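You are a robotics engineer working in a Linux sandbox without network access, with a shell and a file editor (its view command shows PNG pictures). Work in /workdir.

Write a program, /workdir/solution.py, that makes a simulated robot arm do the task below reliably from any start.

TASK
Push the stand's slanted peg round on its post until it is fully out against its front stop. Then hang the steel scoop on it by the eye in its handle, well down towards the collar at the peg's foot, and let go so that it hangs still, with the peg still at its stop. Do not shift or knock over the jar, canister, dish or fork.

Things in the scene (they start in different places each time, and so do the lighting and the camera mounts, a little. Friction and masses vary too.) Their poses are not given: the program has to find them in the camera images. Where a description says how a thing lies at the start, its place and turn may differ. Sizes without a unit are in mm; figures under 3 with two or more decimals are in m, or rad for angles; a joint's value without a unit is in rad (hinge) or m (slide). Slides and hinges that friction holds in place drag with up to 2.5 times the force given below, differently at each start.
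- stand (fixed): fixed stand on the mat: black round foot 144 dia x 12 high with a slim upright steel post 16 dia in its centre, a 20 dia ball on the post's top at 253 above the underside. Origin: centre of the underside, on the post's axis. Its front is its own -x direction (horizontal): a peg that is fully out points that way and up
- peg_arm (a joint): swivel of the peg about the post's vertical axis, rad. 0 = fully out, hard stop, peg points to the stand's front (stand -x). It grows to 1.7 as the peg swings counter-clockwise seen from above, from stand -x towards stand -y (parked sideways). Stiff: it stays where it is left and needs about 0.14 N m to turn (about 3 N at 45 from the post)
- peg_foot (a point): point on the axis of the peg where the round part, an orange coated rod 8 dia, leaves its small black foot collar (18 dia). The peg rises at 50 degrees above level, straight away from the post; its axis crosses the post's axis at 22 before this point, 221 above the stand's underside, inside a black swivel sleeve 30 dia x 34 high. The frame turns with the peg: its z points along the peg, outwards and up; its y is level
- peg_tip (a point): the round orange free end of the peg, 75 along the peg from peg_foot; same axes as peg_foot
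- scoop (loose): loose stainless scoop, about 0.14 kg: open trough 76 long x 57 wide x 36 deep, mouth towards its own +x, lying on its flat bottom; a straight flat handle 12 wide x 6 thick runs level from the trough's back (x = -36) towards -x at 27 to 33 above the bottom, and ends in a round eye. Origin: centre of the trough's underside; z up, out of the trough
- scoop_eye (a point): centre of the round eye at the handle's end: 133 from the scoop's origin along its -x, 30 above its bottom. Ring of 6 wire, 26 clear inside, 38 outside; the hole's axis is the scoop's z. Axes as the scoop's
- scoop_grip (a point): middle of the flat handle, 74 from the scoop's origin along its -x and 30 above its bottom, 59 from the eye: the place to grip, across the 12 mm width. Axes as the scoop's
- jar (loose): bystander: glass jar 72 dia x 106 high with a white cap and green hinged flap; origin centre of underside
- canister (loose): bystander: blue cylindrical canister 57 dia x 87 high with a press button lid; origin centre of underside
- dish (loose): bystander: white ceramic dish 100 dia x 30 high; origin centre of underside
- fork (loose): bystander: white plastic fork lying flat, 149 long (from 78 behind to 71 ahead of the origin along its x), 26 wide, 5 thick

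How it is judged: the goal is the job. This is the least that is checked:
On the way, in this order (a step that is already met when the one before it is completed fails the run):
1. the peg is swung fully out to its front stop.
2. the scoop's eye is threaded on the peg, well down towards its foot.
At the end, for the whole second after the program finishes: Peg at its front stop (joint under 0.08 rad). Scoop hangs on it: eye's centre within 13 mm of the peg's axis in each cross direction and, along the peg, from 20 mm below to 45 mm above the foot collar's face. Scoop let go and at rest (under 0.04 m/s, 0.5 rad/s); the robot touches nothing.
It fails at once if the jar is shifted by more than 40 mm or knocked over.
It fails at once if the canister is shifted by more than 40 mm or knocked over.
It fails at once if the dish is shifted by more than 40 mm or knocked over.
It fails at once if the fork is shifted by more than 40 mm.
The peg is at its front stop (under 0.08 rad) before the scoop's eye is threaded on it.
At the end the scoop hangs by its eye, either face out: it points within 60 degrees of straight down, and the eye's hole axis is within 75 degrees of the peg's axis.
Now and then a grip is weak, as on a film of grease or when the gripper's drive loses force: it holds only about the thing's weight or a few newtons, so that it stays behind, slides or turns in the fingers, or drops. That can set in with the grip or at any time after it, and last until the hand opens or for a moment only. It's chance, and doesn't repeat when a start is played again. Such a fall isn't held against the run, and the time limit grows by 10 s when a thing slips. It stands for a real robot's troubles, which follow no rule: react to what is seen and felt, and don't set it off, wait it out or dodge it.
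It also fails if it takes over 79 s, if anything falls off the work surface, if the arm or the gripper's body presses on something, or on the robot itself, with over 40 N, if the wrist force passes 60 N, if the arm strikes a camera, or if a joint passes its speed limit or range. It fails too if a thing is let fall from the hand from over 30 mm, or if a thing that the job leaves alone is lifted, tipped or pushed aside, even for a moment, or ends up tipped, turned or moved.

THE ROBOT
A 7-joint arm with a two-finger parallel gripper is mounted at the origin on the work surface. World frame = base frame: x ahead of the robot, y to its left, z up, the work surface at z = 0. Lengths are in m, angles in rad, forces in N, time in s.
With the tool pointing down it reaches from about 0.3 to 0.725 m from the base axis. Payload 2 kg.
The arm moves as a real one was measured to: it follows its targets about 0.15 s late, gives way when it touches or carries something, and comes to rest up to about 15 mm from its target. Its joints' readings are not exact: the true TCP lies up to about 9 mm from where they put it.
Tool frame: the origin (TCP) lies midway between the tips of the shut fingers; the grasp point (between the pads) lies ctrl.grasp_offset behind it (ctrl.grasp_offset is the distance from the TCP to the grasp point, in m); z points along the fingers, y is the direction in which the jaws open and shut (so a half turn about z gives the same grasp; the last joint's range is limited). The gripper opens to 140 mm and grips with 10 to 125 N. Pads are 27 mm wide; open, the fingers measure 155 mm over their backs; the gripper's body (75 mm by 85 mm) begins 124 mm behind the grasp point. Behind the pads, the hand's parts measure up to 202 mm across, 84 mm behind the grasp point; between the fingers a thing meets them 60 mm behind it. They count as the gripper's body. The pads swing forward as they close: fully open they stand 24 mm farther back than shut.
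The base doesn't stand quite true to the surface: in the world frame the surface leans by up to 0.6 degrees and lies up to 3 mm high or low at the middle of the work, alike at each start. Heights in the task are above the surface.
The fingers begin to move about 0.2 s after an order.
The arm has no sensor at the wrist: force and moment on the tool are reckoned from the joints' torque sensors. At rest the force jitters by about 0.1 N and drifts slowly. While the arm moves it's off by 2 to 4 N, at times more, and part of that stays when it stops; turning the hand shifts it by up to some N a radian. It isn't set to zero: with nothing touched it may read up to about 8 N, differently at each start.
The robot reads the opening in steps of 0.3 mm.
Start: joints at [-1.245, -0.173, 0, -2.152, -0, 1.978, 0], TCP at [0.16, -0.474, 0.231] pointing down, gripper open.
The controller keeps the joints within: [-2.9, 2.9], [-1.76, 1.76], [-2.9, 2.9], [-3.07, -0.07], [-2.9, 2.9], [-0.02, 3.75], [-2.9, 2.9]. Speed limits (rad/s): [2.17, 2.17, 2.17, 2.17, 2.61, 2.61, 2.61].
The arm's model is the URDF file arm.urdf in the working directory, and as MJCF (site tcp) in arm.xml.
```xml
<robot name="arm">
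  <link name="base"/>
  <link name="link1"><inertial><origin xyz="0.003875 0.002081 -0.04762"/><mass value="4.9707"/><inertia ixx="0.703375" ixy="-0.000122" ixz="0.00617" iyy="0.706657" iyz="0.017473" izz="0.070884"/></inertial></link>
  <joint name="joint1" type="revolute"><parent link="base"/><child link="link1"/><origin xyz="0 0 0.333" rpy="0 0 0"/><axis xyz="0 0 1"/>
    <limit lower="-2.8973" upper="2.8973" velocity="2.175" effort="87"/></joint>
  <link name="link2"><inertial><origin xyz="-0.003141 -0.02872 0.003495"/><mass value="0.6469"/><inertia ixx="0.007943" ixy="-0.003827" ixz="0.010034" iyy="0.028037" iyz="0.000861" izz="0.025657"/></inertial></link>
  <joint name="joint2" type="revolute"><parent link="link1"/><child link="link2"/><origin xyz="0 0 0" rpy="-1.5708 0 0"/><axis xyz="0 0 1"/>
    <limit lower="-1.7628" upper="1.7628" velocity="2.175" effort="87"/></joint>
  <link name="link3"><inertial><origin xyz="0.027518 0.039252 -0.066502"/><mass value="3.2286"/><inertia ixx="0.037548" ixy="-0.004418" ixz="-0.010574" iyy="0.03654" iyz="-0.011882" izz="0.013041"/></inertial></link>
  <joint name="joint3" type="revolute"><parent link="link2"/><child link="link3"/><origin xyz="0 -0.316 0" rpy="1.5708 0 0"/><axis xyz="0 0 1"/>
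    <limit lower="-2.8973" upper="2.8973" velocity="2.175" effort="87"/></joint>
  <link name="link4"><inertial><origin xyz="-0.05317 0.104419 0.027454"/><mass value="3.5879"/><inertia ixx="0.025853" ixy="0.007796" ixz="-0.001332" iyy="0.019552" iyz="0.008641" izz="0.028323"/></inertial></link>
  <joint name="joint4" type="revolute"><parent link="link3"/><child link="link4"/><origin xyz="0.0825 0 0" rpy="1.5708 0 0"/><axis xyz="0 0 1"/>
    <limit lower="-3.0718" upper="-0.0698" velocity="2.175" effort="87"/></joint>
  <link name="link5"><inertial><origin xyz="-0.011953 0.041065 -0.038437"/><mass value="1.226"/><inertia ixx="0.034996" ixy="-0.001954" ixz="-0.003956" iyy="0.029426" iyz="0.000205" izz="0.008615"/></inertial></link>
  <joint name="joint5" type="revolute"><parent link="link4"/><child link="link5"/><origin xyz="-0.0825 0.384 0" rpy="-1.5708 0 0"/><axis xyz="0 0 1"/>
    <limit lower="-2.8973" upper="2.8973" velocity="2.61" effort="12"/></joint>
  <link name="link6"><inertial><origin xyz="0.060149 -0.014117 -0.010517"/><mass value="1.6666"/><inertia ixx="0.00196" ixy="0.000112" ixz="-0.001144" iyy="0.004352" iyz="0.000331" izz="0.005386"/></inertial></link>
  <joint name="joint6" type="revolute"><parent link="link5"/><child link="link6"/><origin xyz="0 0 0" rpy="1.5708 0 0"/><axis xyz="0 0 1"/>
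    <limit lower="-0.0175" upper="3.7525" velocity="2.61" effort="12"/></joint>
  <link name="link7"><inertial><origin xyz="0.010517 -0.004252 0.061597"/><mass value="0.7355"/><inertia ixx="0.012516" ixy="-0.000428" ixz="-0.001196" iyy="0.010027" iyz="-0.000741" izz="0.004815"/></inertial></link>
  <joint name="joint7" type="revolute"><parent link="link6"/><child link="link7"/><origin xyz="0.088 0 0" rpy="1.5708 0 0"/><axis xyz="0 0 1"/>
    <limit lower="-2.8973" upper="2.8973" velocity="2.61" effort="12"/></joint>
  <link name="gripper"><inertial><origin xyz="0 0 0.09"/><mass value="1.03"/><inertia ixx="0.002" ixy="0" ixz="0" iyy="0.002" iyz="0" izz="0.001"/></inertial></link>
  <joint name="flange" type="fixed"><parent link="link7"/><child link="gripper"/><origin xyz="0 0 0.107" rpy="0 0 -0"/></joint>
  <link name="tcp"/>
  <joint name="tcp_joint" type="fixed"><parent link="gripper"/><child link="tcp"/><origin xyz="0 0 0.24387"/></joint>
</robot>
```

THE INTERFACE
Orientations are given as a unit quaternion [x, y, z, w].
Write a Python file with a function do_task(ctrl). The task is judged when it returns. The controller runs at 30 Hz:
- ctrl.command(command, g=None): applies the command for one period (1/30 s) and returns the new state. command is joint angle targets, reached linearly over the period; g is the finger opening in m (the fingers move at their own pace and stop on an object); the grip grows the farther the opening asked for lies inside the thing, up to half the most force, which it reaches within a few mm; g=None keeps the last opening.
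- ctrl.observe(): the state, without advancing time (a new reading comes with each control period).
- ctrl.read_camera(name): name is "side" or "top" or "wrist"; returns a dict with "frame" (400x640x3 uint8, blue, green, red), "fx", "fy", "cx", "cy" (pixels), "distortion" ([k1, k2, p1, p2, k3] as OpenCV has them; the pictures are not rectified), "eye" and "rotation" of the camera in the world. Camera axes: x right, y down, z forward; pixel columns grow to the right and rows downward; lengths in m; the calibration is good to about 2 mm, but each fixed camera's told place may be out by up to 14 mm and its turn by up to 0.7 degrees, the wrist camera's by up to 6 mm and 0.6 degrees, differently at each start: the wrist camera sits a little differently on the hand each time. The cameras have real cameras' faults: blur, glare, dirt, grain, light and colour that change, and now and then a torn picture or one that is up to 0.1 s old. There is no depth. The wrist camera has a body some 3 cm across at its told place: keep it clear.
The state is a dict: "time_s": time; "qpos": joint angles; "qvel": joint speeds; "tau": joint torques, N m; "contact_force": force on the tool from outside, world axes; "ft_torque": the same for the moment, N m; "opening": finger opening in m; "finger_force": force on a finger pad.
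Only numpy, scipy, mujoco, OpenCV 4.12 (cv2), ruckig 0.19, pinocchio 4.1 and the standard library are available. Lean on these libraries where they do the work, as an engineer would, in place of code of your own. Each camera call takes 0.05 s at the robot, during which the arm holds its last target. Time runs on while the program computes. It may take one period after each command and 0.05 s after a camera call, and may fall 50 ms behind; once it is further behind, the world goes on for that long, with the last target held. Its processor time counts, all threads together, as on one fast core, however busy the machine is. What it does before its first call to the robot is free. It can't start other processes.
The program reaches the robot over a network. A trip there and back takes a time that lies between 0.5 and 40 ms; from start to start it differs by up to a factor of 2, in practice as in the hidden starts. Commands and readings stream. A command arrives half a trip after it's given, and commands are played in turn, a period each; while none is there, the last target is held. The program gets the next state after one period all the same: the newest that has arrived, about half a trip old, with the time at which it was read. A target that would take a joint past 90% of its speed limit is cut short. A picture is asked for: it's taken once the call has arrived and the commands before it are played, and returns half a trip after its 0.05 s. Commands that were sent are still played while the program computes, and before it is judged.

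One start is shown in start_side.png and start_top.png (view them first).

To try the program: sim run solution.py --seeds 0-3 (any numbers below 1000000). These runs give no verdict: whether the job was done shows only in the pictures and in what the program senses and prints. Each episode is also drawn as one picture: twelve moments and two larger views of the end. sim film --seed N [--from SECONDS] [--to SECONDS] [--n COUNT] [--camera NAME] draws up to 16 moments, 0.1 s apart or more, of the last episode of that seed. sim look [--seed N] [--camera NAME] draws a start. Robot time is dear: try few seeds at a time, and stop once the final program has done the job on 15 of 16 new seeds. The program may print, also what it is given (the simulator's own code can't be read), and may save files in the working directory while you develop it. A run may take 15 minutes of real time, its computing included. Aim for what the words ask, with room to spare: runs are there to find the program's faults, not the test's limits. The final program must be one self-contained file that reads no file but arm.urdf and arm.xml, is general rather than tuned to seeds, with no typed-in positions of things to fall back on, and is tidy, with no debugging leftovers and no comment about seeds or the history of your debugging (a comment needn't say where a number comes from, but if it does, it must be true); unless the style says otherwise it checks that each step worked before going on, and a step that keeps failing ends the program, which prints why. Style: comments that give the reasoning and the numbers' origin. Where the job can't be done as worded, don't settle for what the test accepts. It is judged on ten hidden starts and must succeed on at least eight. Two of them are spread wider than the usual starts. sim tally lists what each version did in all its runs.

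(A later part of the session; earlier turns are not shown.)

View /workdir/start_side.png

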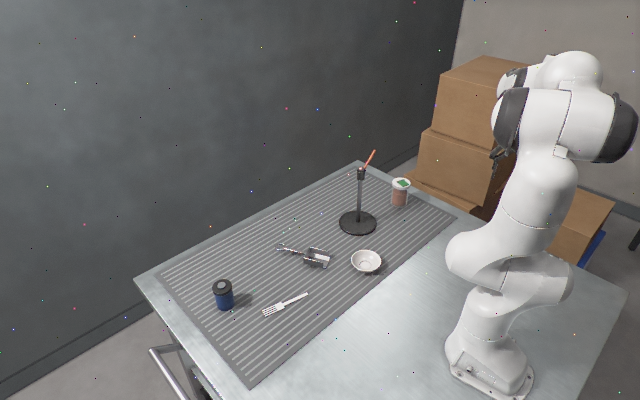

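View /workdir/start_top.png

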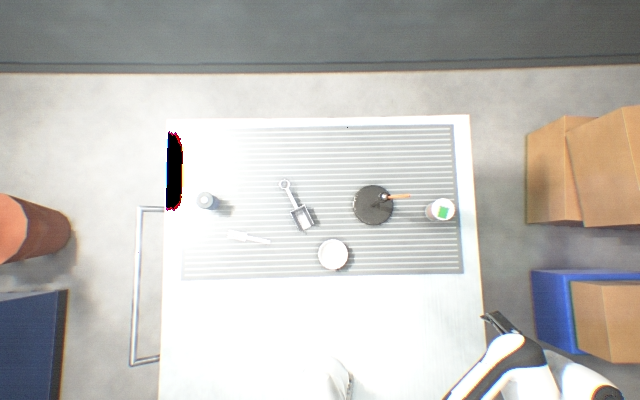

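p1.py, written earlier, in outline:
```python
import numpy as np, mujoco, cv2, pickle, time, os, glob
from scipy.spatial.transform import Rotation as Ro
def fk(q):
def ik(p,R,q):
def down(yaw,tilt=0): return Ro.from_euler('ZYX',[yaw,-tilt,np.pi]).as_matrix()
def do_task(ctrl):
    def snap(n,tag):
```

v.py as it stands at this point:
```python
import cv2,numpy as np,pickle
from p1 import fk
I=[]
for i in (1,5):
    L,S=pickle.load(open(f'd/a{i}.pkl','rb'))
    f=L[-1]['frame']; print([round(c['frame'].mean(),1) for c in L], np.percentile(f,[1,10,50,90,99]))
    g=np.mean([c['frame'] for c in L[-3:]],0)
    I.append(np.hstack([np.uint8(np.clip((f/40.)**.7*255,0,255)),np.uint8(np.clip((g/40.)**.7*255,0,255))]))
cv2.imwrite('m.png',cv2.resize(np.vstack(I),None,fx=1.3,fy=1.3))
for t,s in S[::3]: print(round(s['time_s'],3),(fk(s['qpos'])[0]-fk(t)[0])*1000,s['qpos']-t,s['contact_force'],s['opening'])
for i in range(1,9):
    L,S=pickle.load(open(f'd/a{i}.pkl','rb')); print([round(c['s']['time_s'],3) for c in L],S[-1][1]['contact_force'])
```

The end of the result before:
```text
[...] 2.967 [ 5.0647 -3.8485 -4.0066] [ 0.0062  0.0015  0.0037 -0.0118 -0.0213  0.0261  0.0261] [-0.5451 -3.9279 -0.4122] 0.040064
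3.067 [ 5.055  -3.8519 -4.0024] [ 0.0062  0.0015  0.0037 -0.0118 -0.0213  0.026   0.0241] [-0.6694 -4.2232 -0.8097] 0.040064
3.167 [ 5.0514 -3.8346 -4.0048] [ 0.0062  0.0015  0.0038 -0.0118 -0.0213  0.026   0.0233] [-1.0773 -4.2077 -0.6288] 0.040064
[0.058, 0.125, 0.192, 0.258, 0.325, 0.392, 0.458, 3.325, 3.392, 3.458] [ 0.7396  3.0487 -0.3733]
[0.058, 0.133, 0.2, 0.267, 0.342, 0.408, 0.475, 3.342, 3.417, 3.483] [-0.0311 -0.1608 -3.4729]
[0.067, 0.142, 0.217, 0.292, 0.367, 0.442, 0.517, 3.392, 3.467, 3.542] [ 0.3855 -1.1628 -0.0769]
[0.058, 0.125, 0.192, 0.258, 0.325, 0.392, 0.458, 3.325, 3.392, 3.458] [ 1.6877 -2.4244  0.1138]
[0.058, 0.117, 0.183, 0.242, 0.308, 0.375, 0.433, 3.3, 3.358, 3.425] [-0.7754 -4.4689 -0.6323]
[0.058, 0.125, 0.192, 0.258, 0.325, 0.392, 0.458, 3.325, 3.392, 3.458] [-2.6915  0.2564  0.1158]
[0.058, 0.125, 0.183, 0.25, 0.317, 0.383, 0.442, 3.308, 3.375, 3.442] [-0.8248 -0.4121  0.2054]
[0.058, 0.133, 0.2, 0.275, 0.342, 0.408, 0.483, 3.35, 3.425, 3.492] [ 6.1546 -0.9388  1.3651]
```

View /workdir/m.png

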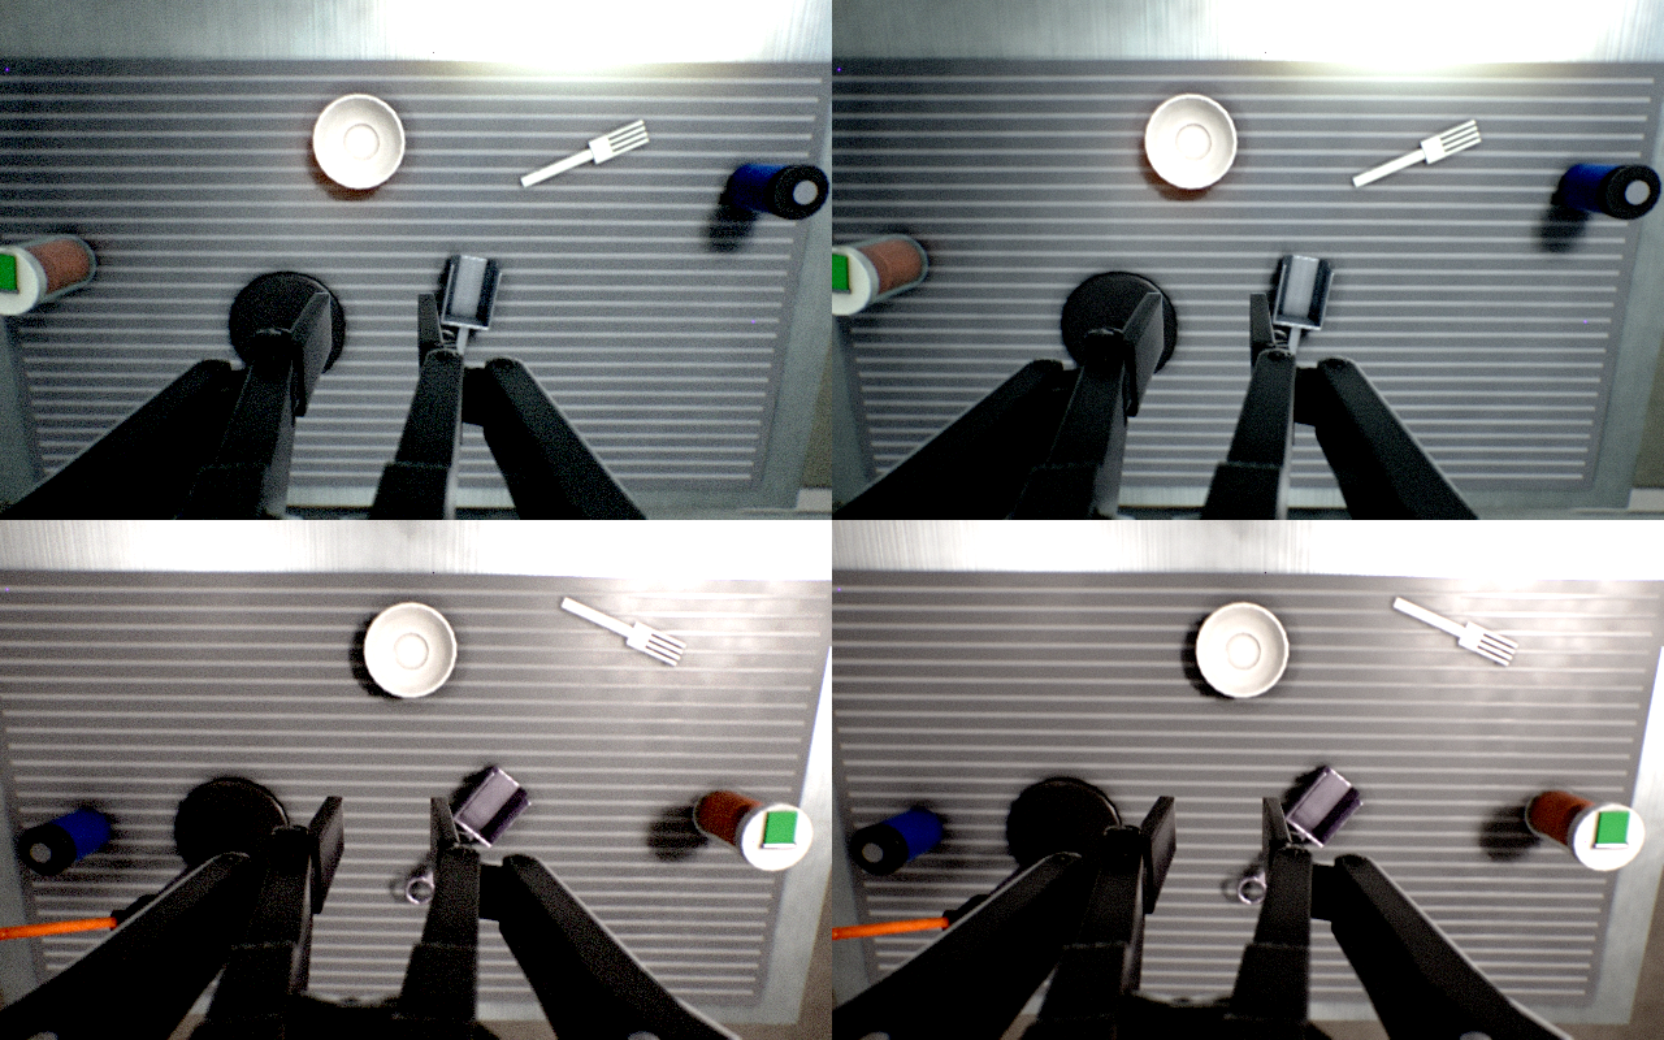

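```bash
cd /workdir; cat > k.py <<'E'
import numpy as np, mujoco, time
from scipy.optimize import least_squares
from p1 import *
lo=np.array([-2.9,-1.76,-2.9,-3.07,-2.9,-.02,-2.9])+.06; hi=np.array([2.9,1.76,2.9,-.07,2.9,3.75,2.9])-.06
lo[3]=-2.9;hi[3]=-.6
def ikb(p,R,q0,ref=None):
    ref=q0 if ref is None else ref
    def f(q):
        a,b=fk(q); return np.r_[(a-p)*1000,Ro.from_matrix(b@R.T).as_rotvec()*300,(q-ref)*.3]
    r=least_squares(f,np.clip(q0,lo+1e-3,hi-1e-3),bounds=(lo,hi),max_nfev=100); return r.x,np.linalg.norm(r.fun[:6])
def tool(az,a): # az: direction camera side ; a: tool z pitched toward az
    return Ro.from_euler('ZYX',[az+np.pi,a,np.pi]).as_matrix()
if __name__=='__main__':
  for g in (10,25):
   for r in (.45,.55,.62,.68):
    for dy in (0,.15):
        R=tool(dy,-np.radians(g)); best=[]
        for s7 in (1,-1):
          for s3 in(-.6,.6):
            best.append(ikb(np.array([r,0,.02]),R,np.array([-s3*.5,.4,s3,-1.8,0,2,2.7*s7]),np.array([0,.4,0,-1.8,0,2,2.7*s7])))
        b=min(best,key=lambda b:b[1]+.01*abs(b[0][2])); print(g,r,dy,b[0].round(2),round(b[1],2))
  for r in (.42,.5,.6):
   for dy in (-.4,0,.4):
    print()
    q=np.array([0,0,0,-2.2,0,2.4,2.7])
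    for a,p in ((15,[r-.11,0,.29]),(35,[r-.06,0,.21]),(55,[r-.03,0,.18])):
        q,e=ikb(np.array(p),tool(dy,np.radians(a)),q); print(r,dy,a,q.round(2),round(e,2))
E
python3 k.py
```

```text
10 0.45 0 [ 1.16  0.35 -1.16 -2.33  0.41  2.25  2.84] 0.0
10 0.45 0.15 [ 0.97  0.24 -0.96 -2.35  0.23  2.3   2.84] 0.0
10 0.55 0 [ 0.76  0.54 -0.82 -1.96  0.45  2.11  2.84] 0.0
10 0.55 0.15 [ 0.52  0.44 -0.55 -1.97  0.24  2.17  2.84] 0.0
10 0.62 0 [ 0.61  0.73 -0.75 -1.64  0.51  1.97  2.84] 0.0
10 0.62 0.15 [ 0.4   0.63 -0.46 -1.66  0.27  2.04  2.84] 0.0
10 0.68 0 [ 0.53  0.96 -0.8  -1.29  0.63  1.8   2.84] 0.0
10 0.68 0.15 [ 0.33  0.83 -0.46 -1.31  0.32  1.89  2.84] 0.0
25 0.45 0 [ 0.81  0.56 -0.88 -1.98  0.41  1.87  2.84] 0.0
25 0.45 0.15 [ 0.67  0.47 -0.68 -2.    0.24  1.92  2.84] 0.0
25 0.55 0 [ 0.59  0.83 -0.78 -1.51  0.5   1.66  2.84] 0.0
25 0.55 0.15 [ 0.46  0.73 -0.54 -1.54  0.27  1.74  2.84] 0.0
25 0.62 0 [ 0.48  1.16 -0.94 -1.    0.74  1.4   2.84] 0.01
25 0.62 0.15 [ 0.35  1.01 -0.57 -1.05  0.38  1.52  2.84] 0.0
25 0.68 0 [ 0.38  1.56 -1.71 -0.64  1.57  1.11  2.84] 24.26
25 0.68 0.15 [ 0.29  1.28 -0.82 -0.6   0.67  1.34  2.84] 20.49

0.42 -0.4 15 [-0.99 -1.48  0.59 -2.67  0.7   1.52  2.84] 0.0
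0.42 -0.4 35 [-0.88 -1.7   0.92 -2.9   1.09  1.79  2.84] 41.79
0.42 -0.4 55 [-0.86 -1.7   1.3  -2.9   1.47  2.1   2.84] 107.16

0.42 0 15 [-0.39 -1.18  0.25 -2.74  0.31  1.82  2.84] 0.0
0.42 0 35 [-1.14 -1.7   0.78 -2.9   1.23  1.56  2.24] 48.17
0.42 0 55 [-1.15 -1.7   1.01 -2.9   1.57  1.72  2.23] 124.87

0.42 0.4 15 [-0.03 -1.11 -0.07 -2.73  0.05  1.86  2.66] 0.0
0.42 0.4 35 [-1.57 -1.7   0.74 -2.9   1.36  1.15  1.54] 27.17
0.42 0.4 55 [-1.68 -1.14  0.91 -2.9   1.57  1.36  1.14] 82.25

0.5 -0.4 15 [-1.13 -1.3   0.76 -2.52  0.82  1.63  2.84] 0.0
0.5 -0.4 35 [-0.93 -1.7   1.12 -2.87  1.35  1.91  2.84] 1.88
0.5 -0.4 55 [-0.66 -0.87  1.5  -2.9   1.96  3.2   2.51] 0.0

0.5 0 15 [-0.46 -0.89  0.35 -2.6   0.35  1.99  2.84] 0.0
0.5 0 35 [-1.15 -1.7   1.   -2.9   1.51  1.68  2.23] 7.76
0.5 0 55 [-0.17 -0.63  0.33 -2.9   2.84  3.03  0.51] 0.7

0.5 0.4 15 [-0.01 -0.81 -0.07 -2.59  0.07  2.02  2.66] 0.0
0.5 0.4 35 [-0.73 -0.94  0.55 -2.9   1.14  2.24  1.79] 0.01
0.5 0.4 55 [ 0.63 -0.83 -0.77 -2.9   1.96  3.2   0.56] 0.0

0.6 -0.4 15 [-1.39 -1.18  0.97 -2.28  0.96  1.66  2.84] 0.0
0.6 -0.4 35 [-1.2  -1.44  1.24 -2.6   1.41  2.1   2.8 ] 0.0
0.6 -0.4 55 [-1.04 -1.64  1.63 -2.71  1.94  2.46  2.79] 0.0

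0.6 0 15 [-0.66 -0.59  0.56 -2.37  0.39  2.09  2.84] 0.0
0.6 0 35 [-0.43 -0.51  0.54 -2.75  0.71  2.86  2.63] 0.0
0.6 0 55 [-1.04 -0.73  1.25 -2.73  2.38  2.7   1.35] 0.02

0.6 0.4 15 [ 0.01 -0.47 -0.07 -2.36  0.1   2.13  2.64] 0.0
0.6 0.4 35 [ 0.24 -0.45 -0.33 -2.72  0.42  2.8   2.29] 0.0
0.6 0.4 55 [ 0.18 -0.28 -0.29 -2.68  1.92  2.76  0.82] 0.01
```

```bash
cd /workdir; cat > p2.py <<'E'
import pickle,glob
def do_task(ctrl):
    L=[]
    for n in('top','top','side'):
        c=ctrl.read_camera(n); c['name']=n; L.append(c)
    import os
    pickle.dump((L,[]),open('d/b_%.3f.pkl'%(L[0]['eye'][0]*1000),'wb')); print('ID %.3f'%(L[0]['eye'][0]*1000))
E
sim run p2.py --seeds 9-32 > o.txt; head -5 o.txt; python3 - <<'E'
import re,os
t=open('o.txt').read()
for s,i in re.findall(r'seed (\d+): .*?ID ([\d.]+)',t,re.S): os.rename(f'd/b_{i}.pkl',f'd/a{s}.pkl')
E
cat > v.py <<'E'
import cv2,numpy as np,pickle
from scipy.spatial.transform import Rotation as Ro
def proj(c,P):
    X=(P-c['eye'])@Ro.from_quat(c['rotation']).as_matrix(); K=np.array([[c['fx'],0,c['cx']],[0,c['fy'],c['cy']],[0,0,1]])
    return cv2.projectPoints(X.reshape(-1,3),np.zeros(3),np.zeros(3),K,c['distortion'])[0].reshape(P.shape[:-1]+(2,))
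X,Y=np.meshgrid(np.arange(.8,.3,-.0025),np.arange(.5,-.5,-.0025),indexing='ij')
I=[]
for i in range(1,33):
    c=pickle.load(open(f'd/a{i}.pkl','rb'))[0][0]
    uv=proj(c,np.dstack([X,Y,X*0+.012])).astype('f4'); f=cv2.remap(c['frame'],uv,None,cv2.INTER_CUBIC)
    for k in range(0,200,40): f[k,::6]=(0,0,255)
    cv2.putText(f,str(i),(5,15),0,.5,(0,0,255)); I.append(f)
cv2.imwrite('m.png',np.vstack([np.hstack(I[i:i+4]) for i in range(0,32,4)]))
E
python3 v.py
```

View /workdir/m.png

```text
seed 9: ran (1.49 s)
  peaks (forces smoothed over 0.04 s; joint_speed as a share of its limit): {'wrist_N': 0.04, 'joint_speed': 0.0}
  printed:
    ID 457.029
seed 10: ran (1.5 s)
```

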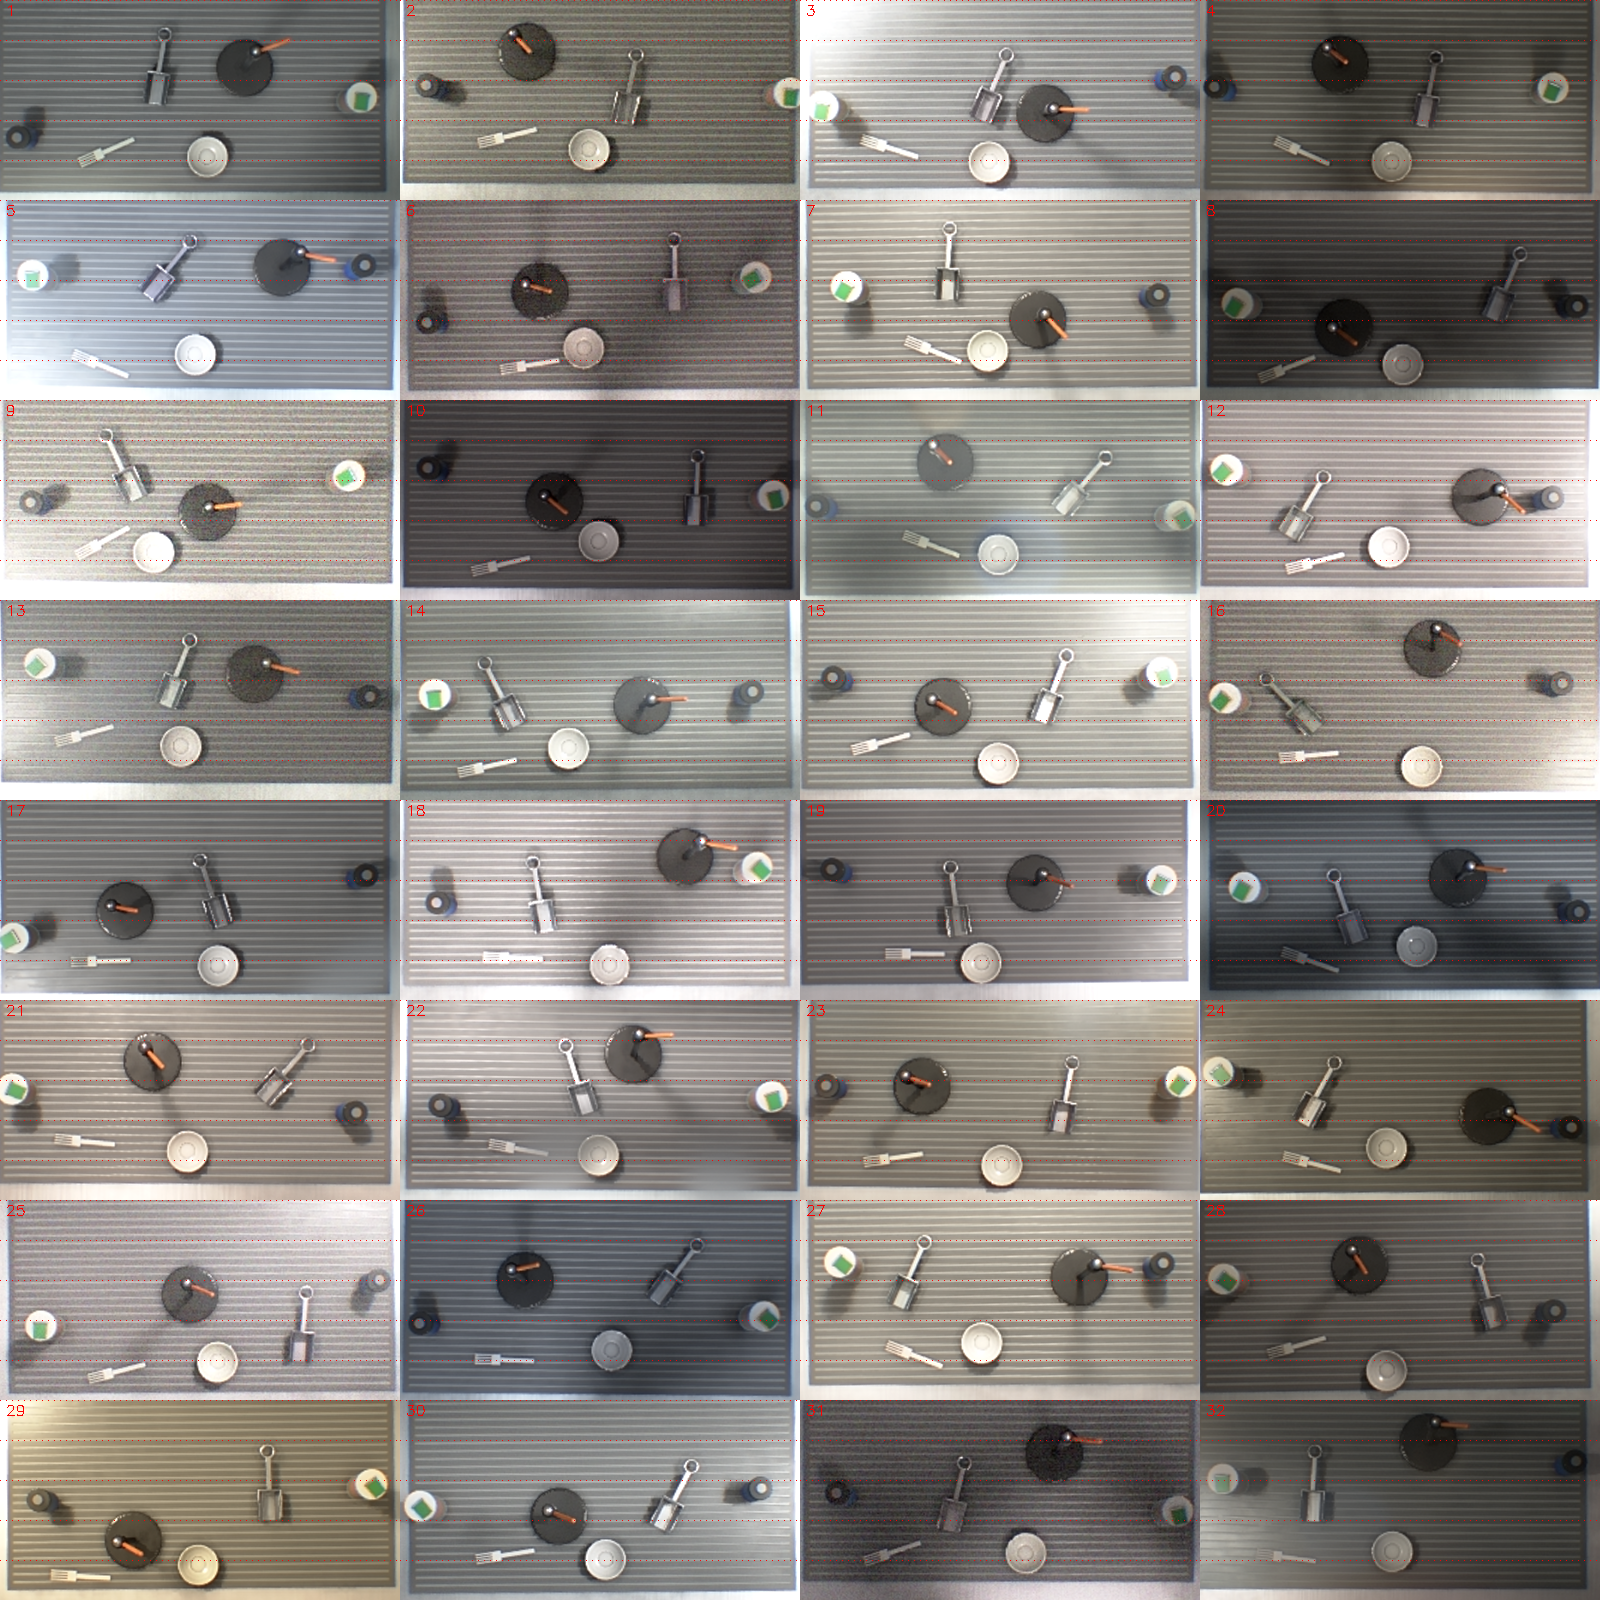

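```bash
cd /workdir; cat > p3.py <<'E'
exec(open('p1.py').read().split('def do_task')[0])
def do_task(ctrl):
    S=[];L=[]
    q=ctrl.observe()['qpos'].copy()
    def mv(q1,T,g=None,lin=False):
        nonlocal q
        n=int(T*30)
        for i in range(1,n+1):
            u=i/n; t=q+(q1-q)*(u if lin else 10*u**3-15*u**4+6*u**5); S.append((t,ctrl.command(t,g)))
        q=q1
    for q0 in (np.array([-.3,0,.3,-1.5,.3,1.6,2.]),np.array([-.8,-.8,-.3,-2.4,1.9,3,1.])):
        mv(q0,2,0); mv(q,.5)
        for a,T in((.06,1.2),(-.12,1.8),(.12,1.)):
            mv(q+a,T,lin=True); mv(q,.6)
        mv(q-.25,.8);mv(q,.6)
    L.append(ctrl.read_camera('wrist'))
    pickle.dump((L,S),open('d/id.pkl','wb'))
E
sim run p3.py --seeds 2; cat > v.py <<'E'
import pickle,numpy as np
np.set_printoptions(precision=1,suppress=True,linewidth=200)
L,S=pickle.load(open('d/id.pkl','rb'))
for i in range(60,len(S),5):
    t,s=S[i]; print(i,(t-S[i-1][0])*30*1000,(t-s['qpos'])*1000,s['contact_force'])
E
python3 v.py; python3 -c "import matplotlib"
```

```text
seed 2: ran (20.77 s)
  peaks (forces smoothed over 0.04 s; joint_speed as a share of its limit): {'wrist_N': 5.89, 'joint_speed': 0.71}
seed 2 drawn, picture: /workdir/pics/film_34_2.png
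1 run
60 [0. 0. 0. 0. 0. 0. 0.] [  6.   28.   -6.9  44.   20.1 -37.1  26.5] [-0.  -1.8 -2.3]
65 [0. 0. 0. 0. 0. 0. 0.] [  5.2  20.7  -6.8  35.8  18.7 -31.9  15.2] [-1.5 -3.3 -2. ]
70 [0. 0. 0. 0. 0. 0. 0.] [  5.3  17.6  -6.8  32.8  18.5 -30.1  13. ] [-2.2 -2.1 -1.7]
75 [50. 50. 50. 50. 50. 50. 50.] [  6.9  19.2  -5.2  33.3  20.1 -27.3  14.1] [-1.8 -1.7 -2.9]
80 [50. 50. 50. 50. 50. 50. 50.] [ 14.3  27.2   3.1  40.9  24.5 -18.8  22.1] [-1.3 -3.5 -1.1]
85 [50. 50. 50. 50. 50. 50. 50.] [ 13.9  30.2   5.9  42.6  23.3 -10.5  23.1] [-1.3 -2.5 -4.2]
90 [50. 50. 50. 50. 50. 50. 50.] [12.  29.7  5.6 40.6 24.4 -2.1 21. ] [-0.5 -3.6 -3.3]
95 [50. 50. 50. 50. 50. 50. 50.] [12.5 28.4  6.5 37.8 24.4  6.2 21.5] [-0.8 -3.3 -2.2]
100 [50. 50. 50. 50. 50. 50. 50.] [13.  27.3  6.8 34.9 24.2 14.5 21.6] [ 0.3 -1.3 -2.5]
105 [50. 50. 50. 50. 50. 50. 50.] [13.  26.7  6.9 33.1 24.3 19.2 21.3] [-0.  -4.2 -1.9]
110 [50. 50. 50. 50. 50. 50. 50.] [12.9 26.4  7.1 32.7 24.4 19.9 21.3] [-0.4 -2.6 -2.5]
115 [0. 0. 0. 0. 0. 0. 0.] [ 5.2 18.6 -0.3 24.8 17.6 12.9 13.4] [-0.8 -1.  -1.5]
120 [0. 0. 0. 0. 0. 0. 0.] [ 3.7 15.1 -1.1 20.9 17.2 12.3 12. ] [-0.5 -2.2 -2.4]
125 [0. 0. 0. 0. 0. 0. 0.] [ 3.7 14.1 -1.1 19.6 17.2 12.3 12. ] [-0.3 -2.4 -1.2]
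130 [-66.7 -66.7 -66.7 -66.7 -66.7 -66.7 -66.7] [-0.8  9.6 -5.5 15.  12.7  7.9  7.6] [ 0.4 -2.2 -1. ]
135 [-66.7 -66.7 -66.7 -66.7 -66.7 -66.7 -66.7] [-11.4  -1.5 -13.1   3.8   1.6  -3.2  -3.5] [-1.3  0.1 -0.8]
140 [-66.7 -66.7 -66.7 -66.7 -66.7 -66.7 -66.7] [-13.4 -12.6 -11.5  -7.2  -9.5 -14.3 -14.6] [-1.  -2.1 -1.5]
145 [-66.7 -66.7 -66.7 -66.7 -66.7 -66.7 -66.7] [-13.  -23.7 -11.7 -18.4 -19.2 -21.  -24.7] [ 0.  -1.3 -2.4]
150 [-66.7 -66.7 -66.7 -66.7 -66.7 -66.7 -66.7] [-14.3 -33.8 -13.  -28.8 -20.7 -18.6 -29.2] [ 0.2  0.7 -4.1]
155 [-66.7 -66.7 -66.7 -66.7 -66.7 -66.7 -66.7] [-14.5 -37.2 -13.  -33.8 -20.7 -15.6 -30.4] [-1.1 -0.6 -1.6]
160 [-66.7 -66.7 -66.7 -66.7 -66.7 -66.7 -66.7] [-14.4 -36.5 -12.8 -34.4 -20.8 -14.3 -30.7] [-2.9 -0.4 -1.1]
165 [-66.7 -66.7 -66.7 -66.7 -66.7 -66.7 -66.7] [-14.5 -35.9 -12.5 -33.7 -20.7 -14.2 -30.7] [-1.8  0.4 -3.8]
170 [-66.7 -66.7 -66.7 -66.7 -66.7 -66.7 -66.7] [-14.5 -35.8 -12.3 -33.3 -20.8 -14.3 -30.7] [-0.5 -0.8 -2. ]
175 [-66.7 -66.7 -66.7 -66.7 -66.7 -66.7 -66.7] [-14.5 -35.6 -12.1 -33.1 -20.9 -14.2 -30.6] [-0.2 -1.  -2.7]
180 [-66.7 -66.7 -66.7 -66.7 -66.7 -66.7 -66.7] [-14.5 -35.3 -11.9 -32.8 -20.9 -14.2 -30.6] [ 0.7 -0.1 -3. ]
185 [0. 0. 0. 0. 0. 0. 0.] [ -7.9 -28.4  -5.  -25.8 -14.3  -7.5 -23.9] [-0.9 -2.  -2.5]
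190 [0. 0. 0. 0. 0. 0. 0.] [ -2.2 -20.8  -0.2 -17.9 -11.6  -3.9 -18.2] [ 0.9 -3.5 -3.9]
195 [0. 0. 0. 0. 0. 0. 0.] [ -2.2 -18.8  -0.3 -15.1 -11.5  -3.9 -18.2] [-0.8 -2.9 -3.6]
200 [0. 0. 0. 0. 0. 0. 0.] [ -2.2 -18.7  -0.3 -14.7 -11.6  -3.9 -18.2] [-0.7 -2.5 -3.4]
205 [120. 120. 120. 120. 120. 120. 120.] [17.7  1.3 17.7  5.4  8.4 16.1  1.8] [-0.8 -2.9 -2.6]
210 [120. 120. 120. 120. 120. 120. 120.] [24.5 21.2 17.4 25.4 27.7 33.8 21. ] [-1.2 -2.7 -3. ]
215 [120. 120. 120. 120. 120. 120. 120.] [21.5 37.7 14.3 42.4 36.  30.8 25.8] [-2.7 -1.  -1.8]
220 [120. 120. 120. 120. 120. 120. 120.] [22.5 41.7 15.7 48.6 37.1 27.2 29.4] [-0.4 -0.3 -2.5]
225 [120. 120. 120. 120. 120. 120. 120.] [23.3 40.5 16.5 49.1 36.5 26.7 31.2] [-0.5 -3.2 -1.2]
230 [120. 120. 120. 120. 120. 120. 120.] [23.  40.6 16.7 48.9 36.7 27.2 30.9] [-1.2 -3.1 -4.2]
235 [0. 0. 0. 0. 0. 0. 0.] [ 4.3 22.7 -0.8 30.5 20.4 10.3 12. ] [-1.2 -1.  -2.6]
240 [0. 0. 0. 0. 0. 0. 0.] [ 0.8 14.9 -2.1 21.9 19.5  9.   8.8] [-0.2 -3.1 -2.3]
245 [0. 0. 0. 0. 0. 0. 0.] [ 0.8 12.5 -2.  18.8 19.5  9.   8.8] [-0.9 -1.6 -2.1]
250 [-33.1 -33.1 -33.1 -33.1 -33.1 -33.1 -33.1] [-0.4 11.2 -3.2 17.1 18.2  7.8  7.5] [-1.3 -1.6 -2.4]
255 [-365.4 -365.4 -365.4 -365.4 -365.4 -365.4 -365.4] [-36.6 -25.6 -37.5 -19.8 -18.6 -29.  -29.3] [-2.5  0.1 -3. ]
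260 [-583.2 -583.2 -583.2 -583.2 -583.2 -583.2 -583.2] [ -94.8 -107.9  -86.9 -102.9  -82.1  -92.8 -101.7] [ 0.2  3.6 -2.7]
265 [-432.3 -432.3 -432.3 -432.3 -432.3 -432.3 -432.3] [ -87.8 -147.8  -78.3 -146.9  -91.   -78.9  -95.3] [ 2.5 -1.7 -4.2]
270 [-82.2 -82.2 -82.2 -82.2 -82.2 -82.2 -82.2] [ -22.6  -99.3  -19.4 -108.2  -56.2  -14.   -27.7] [-2.5 -7.9 -4.4]
275 [0. 0. 0. 0. 0. 0. 0.] [ 10.6 -29.2  10.7 -40.4 -27.1  14.9   1.5] [-3.  -4.8 -2.3]
280 [0. 0. 0. 0. 0. 0. 0.] [  5.9 -10.9  -1.3 -14.6 -19.7  14.9   1.5] [-0.5 -0.  -0.5]
285 [0. 0. 0. 0. 0. 0. 0.] [  5.2 -10.9  -3.4  -9.5 -15.5  14.9   1.5] [-1.8 -3.1 -1.6]
290 [0. 0. 0. 0. 0. 0. 0.] [  5.2 -10.9  -3.4  -9.5 -14.8  14.9   1.5] [-2.  -2.7 -0.7]
295 [-22.4 -44.2 -29.7 -51.4 129.6 115.1 -58.6] [  3.6 -14.   -5.5 -13.1  -5.6  23.   -2.6] [-2.1 -2.6 -0.8]
300 [ -82.6 -162.5 -109.2 -189.2  477.   423.7 -215.8] [ -5.8 -32.5 -17.8 -34.7  48.9  69.8 -27.3] [-2.6 -1.2 -0.8]
305 [-156.2 -307.3 -206.5 -357.7  901.7  801.  -408. ] [-26.5 -70.8 -35.8 -80.7 147.2 142.2 -76.5] [-1.  -1.7 -3.7]
310 [-223.7 -440.3 -295.9 -512.5 1292.  1147.6 -584.6] [ -44.4 -110.3  -49.6 -131.1  233.4  218.3 -118.7] [-1.3 -2.1 -3.9]
315 [-271.4 -534.  -358.9 -621.5 1566.9 1391.9 -709.1] [ -51.9 -139.5  -58.7 -173.2  301.1  282.2 -147.8] [-0.7 -1.  -3.9]
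320 [-290.4 -571.5 -384.1 -665.1 1676.9 1489.5 -758.8] [ -51.6 -155.2  -59.1 -199.8  341.7  321.  -163.4] [ 1.5 -0.5 -2.8]
325 [-277.6 -546.3 -367.2 -635.9 1603.2 1424.  -725.5] [ -43.4 -155.7  -48.6 -201.9  347.9  327.5 -162.2] [-0.2  1.3 -1. ]
330 [-235.2 -462.9 -311.1 -538.7 1358.2 1206.5 -614.6] [ -30.9 -139.9  -31.8 -173.9  317.4  297.6 -143.9] [-2.7 -3.3 -1.3]
335 [-170.7 -335.9 -225.7 -390.9  985.6  875.4 -446. ] [ -19.4 -109.9  -17.6 -122.8  255.1  233.8 -112.6] [-5.  -3.3 -2.1]
340 [ -96.9 -190.8 -128.2 -222.   559.7  497.2 -253.3] [-10.4 -72.6  -9.4 -68.1 174.9 152.7 -77.7] [-4.7 -0.6 -3.8]
345 [-32.3 -63.5 -42.7 -74.  186.5 165.6 -84.4] [ -2.4 -38.3  -4.4 -25.6  97.2  77.8 -49.4] [-3.7 -0.6 -6.1]
350 [-0.4 -0.8 -0.6 -1.   2.4  2.2 -1.1] [  3.  -17.1  -1.6  -2.4  44.   28.8 -34.3] [-2.  -1.3 -3.8]
355 [0. 0. 0. 0. 0. 0. 0.] [  3.4 -13.6  -1.6   0.8  29.   16.5 -33.3] [-0.5  0.4 -2.5]
360 [0. 0. 0. 0. 0. 0. 0.] [  3.3 -13.6  -1.6   0.8  27.4  16.2 -33.3] [-0.1 -0.3 -1.9]
365 [0. 0. 0. 0. 0. 0. 0.] [  3.3 -13.6  -1.6   0.8  27.2  16.2 -33.3] [-0.2 -0.1 -2.1]
370 [50. 50. 50. 50. 50. 50. 50.] [ 11.7  -5.3   6.7   9.2  34.5  24.5 -25. ] [ 0.1 -0.1 -1.9]
375 [50. 50. 50. 50. 50. 50. 50.] [ 20.    3.    8.7  17.5  34.7  32.9 -16.6] [-2.4 -1.4 -4.2]
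380 [50. 50. 50. 50. 50. 50. 50.] [25.1 11.3  5.2 25.8 33.  40.5 -8.3] [-3.3 -2.1 -2.5]
385 [50. 50. 50. 50. 50. 50. 50.] [25.1 19.2  5.5 32.4 32.  43.7  0.1] [-4.1 -1.5 -3. ]
390 [50. 50. 50. 50. 50. 50. 50.] [23.7 22.7  7.  34.4 30.8 44.9  6.7] [-2.6  0.1 -5. ]
395 [50. 50. 50. 50. 50. 50. 50.] [22.9 22.5  7.3 34.5 30.6 45.2  8.1] [-4.6 -1.1 -4.2]
400 [50. 50. 50. 50. 50. 50. 50.] [22.8 21.8  7.  34.2 30.6 45.1  8.1] [-3.  -0.9 -4. ]
405 [0. 0. 0. 0. 0. 0. 0.] [16.3 15.1  0.4 27.7 24.2 38.4  1.6] [-3.7  0.1 -3.4]
410 [0. 0. 0. 0. 0. 0. 0.] [13.6 10.2 -2.1 23.3 21.9 33.5 -2.1] [-1.1  0.5 -4.9]
415 [0. 0. 0. 0. 0. 0. 0.] [13.6  9.9 -2.1 22.6 21.5 32.1 -2.7] [-0.9 -0.1 -5.3]
420 [-66.7 -66.7 -66.7 -66.7 -66.7 -66.7 -66.7] [11.4  7.7 -4.3 20.4 19.2 29.7 -5. ] [-0.9  0.1 -5.6]
425 [-66.7 -66.7 -66.7 -66.7 -66.7 -66.7 -66.7] [  0.3  -3.4 -15.1   9.2   8.   15.6 -16.1] [-0.4 -0.1 -4.3]
430 [-66.7 -66.7 -66.7 -66.7 -66.7 -66.7 -66.7] [ -8.6 -14.5 -16.3  -1.9  -3.1   2.  -27.2] [-1.8 -0.4 -4.1]
435 [-66.7 -66.7 -66.7 -66.7 -66.7 -66.7 -66.7] [ -9.7 -25.6 -15.  -13.  -14.2  -9.1 -32.2] [-2.2  0.5 -3.9]
440 [-66.7 -66.7 -66.7 -66.7 -66.7 -66.7 -66.7] [-10.5 -34.3 -16.4 -23.6 -24.5 -20.2 -30.2] [-1.4 -0.9 -5.2]
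445 [-66.7 -66.7 -66.7 -66.7 -66.7 -66.7 -66.7] [-12.2 -37.8 -17.7 -28.3 -27.6 -31.3 -30. ] [-2.2 -0.1 -2.7]
450 [-66.7 -66.7 -66.7 -66.7 -66.7 -66.7 -66.7] [-14.6 -38.2 -18.7 -29.4 -28.3 -42.5 -30.4] [-3.5 -0.3 -4. ]
455 [-66.7 -66.7 -66.7 -66.7 -66.7 -66.7 -66.7] [-16.6 -38.2 -19.5 -30.  -28.5 -49.6 -30.8] [-2.9 -0.2 -3.2]
460 [-66.7 -66.7 -66.7 -66.7 -66.7 -66.7 -66.7] [-16.9 -38.6 -19.6 -30.1 -28.6 -50.3 -30.9] [-1.4  1.1 -3.7]
465 [-66.7 -66.7 -66.7 -66.7 -66.7 -66.7 -66.7] [-16.7 -39.  -19.8 -30.  -28.7 -50.2 -30.9] [-2.8  1.  -3.5]
470 [-66.7 -66.7 -66.7 -66.7 -66.7 -66.7 -66.7] [-16.6 -39.1 -20.2 -29.8 -28.9 -50.1 -31. ] [-1.9 -1.  -3.6]
475 [0. 0. 0. 0. 0. 0. 0.] [-12.1 -34.7 -16.1 -25.1 -24.5 -45.5 -26.6] [-2.1  1.  -2.7]
480 [0. 0. 0. 0. 0. 0. 0.] [ -4.4 -25.1  -9.1 -16.  -18.  -36.  -18.7] [-3.  -0.2 -1.7]
485 [0. 0. 0. 0. 0. 0. 0.] [ -4.2 -22.5  -9.  -13.6 -17.  -33.  -17.2] [-1.8  0.1 -2.3]
490 [0. 0. 0. 0. 0. 0. 0.] [ -4.2 -22.6  -9.  -13.3 -16.6 -32.4 -17. ] [-1.7 -0.6 -3. ]
495 [120. 120. 120. 120. 120. 120. 120.] [ 11.8  -6.5   7.    2.6  -0.5 -15.5  -0.9] [-2.  -1.2 -3.7]
500 [120. 120. 120. 120. 120. 120. 120.] [27.4 13.5 16.1 22.7 19.4  8.3 18.4] [-4.1 -1.7 -4.9]
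505 [120. 120. 120. 120. 120. 120. 120.] [29.9 31.2 14.5 40.5 37.7 28.3 20.3] [-3.5 -1.1 -3.8]
510 [120. 120. 120. 120. 120. 120. 120.] [32.7 37.3 16.6 47.3 43.4 48.3 21.2] [-3.1 -0.  -6.3]
515 [120. 120. 120. 120. 120. 120. 120.] [35.1 36.8 18.2 48.5 43.9 58.9 22.5] [-3.1  0.3 -5. ]
520 [120. 120. 120. 120. 120. 120. 120.] [34.8 36.  17.4 48.4 43.7 59.7 22.2] [-3.8 -0.6 -3.5]
525 [0. 0. 0. 0. 0. 0. 0.] [18.8 20.3  1.3 33.  28.3 43.4  6.5] [-2.   0.9 -3.4]
530 [0. 0. 0. 0. 0. 0. 0.] [12.3  8.4 -4.5 22.5 22.9 31.7 -2.5] [-2.3 -0.9 -3.4]
535 [0. 0. 0. 0. 0. 0. 0.] [12.3  7.7 -4.5 21.  21.9 28.2 -3.8] [-3.5 -0.2 -3.5]
540 [-5.1 -5.1 -5.1 -5.1 -5.1 -5.1 -5.1] [12.1  7.6 -4.7 20.7 21.4 27.7 -4.2] [-3.  -0.  -3.7]
545 [-292.5 -292.5 -292.5 -292.5 -292.5 -292.5 -292.5] [-13.6 -18.1 -30.2  -5.   -4.4   0.8 -29.9] [-1.9  1.1 -2.1]
550 [-567.1 -567.1 -567.1 -567.1 -567.1 -567.1 -567.1] [-78.4 -96.7 -86.5 -83.5 -79.2 -81.3 -97.6] [ 0.9  2.4 -2.6]
555 [-490. -490. -490. -490. -490. -490. -490.] [ -99.3 -154.1  -94.7 -138.4 -108.9 -146.  -124.8] [ 0.2 -2.1 -4.1]
560 [-145.8 -145.8 -145.8 -145.8 -145.8 -145.8 -145.8] [ -51.8 -117.7  -41.2 -101.4  -76.4 -100.9  -81.1] [-5.4 -1.5 -2.6]
565 [0. 0. 0. 0. 0. 0. 0.] [ -2.5 -37.6  -3.  -27.8 -32.5 -40.3 -27.5] [-4.6  0.6 -4.4]
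570 [0. 0. 0. 0. 0. 0. 0.] [  1.3  -9.1  -4.3  -3.2 -19.1 -23.8 -16.2] [-4.  -0.1 -4.6]
575 [0. 0. 0. 0. 0. 0. 0.] [  1.3  -9.1  -6.3  -2.2 -15.9 -21.  -15.4] [-3.9  0.6 -4.9]
580 [0. 0. 0. 0. 0. 0. 0.] [  1.3  -9.1  -6.3  -2.3 -15.4 -21.  -14.8] [-3.8  0.5 -4.7]
Traceback (most recent call last):
  File "<string>", line 1, in <module>
    import matplotlib
ModuleNotFoundError: No module named 'matplotlib'
```

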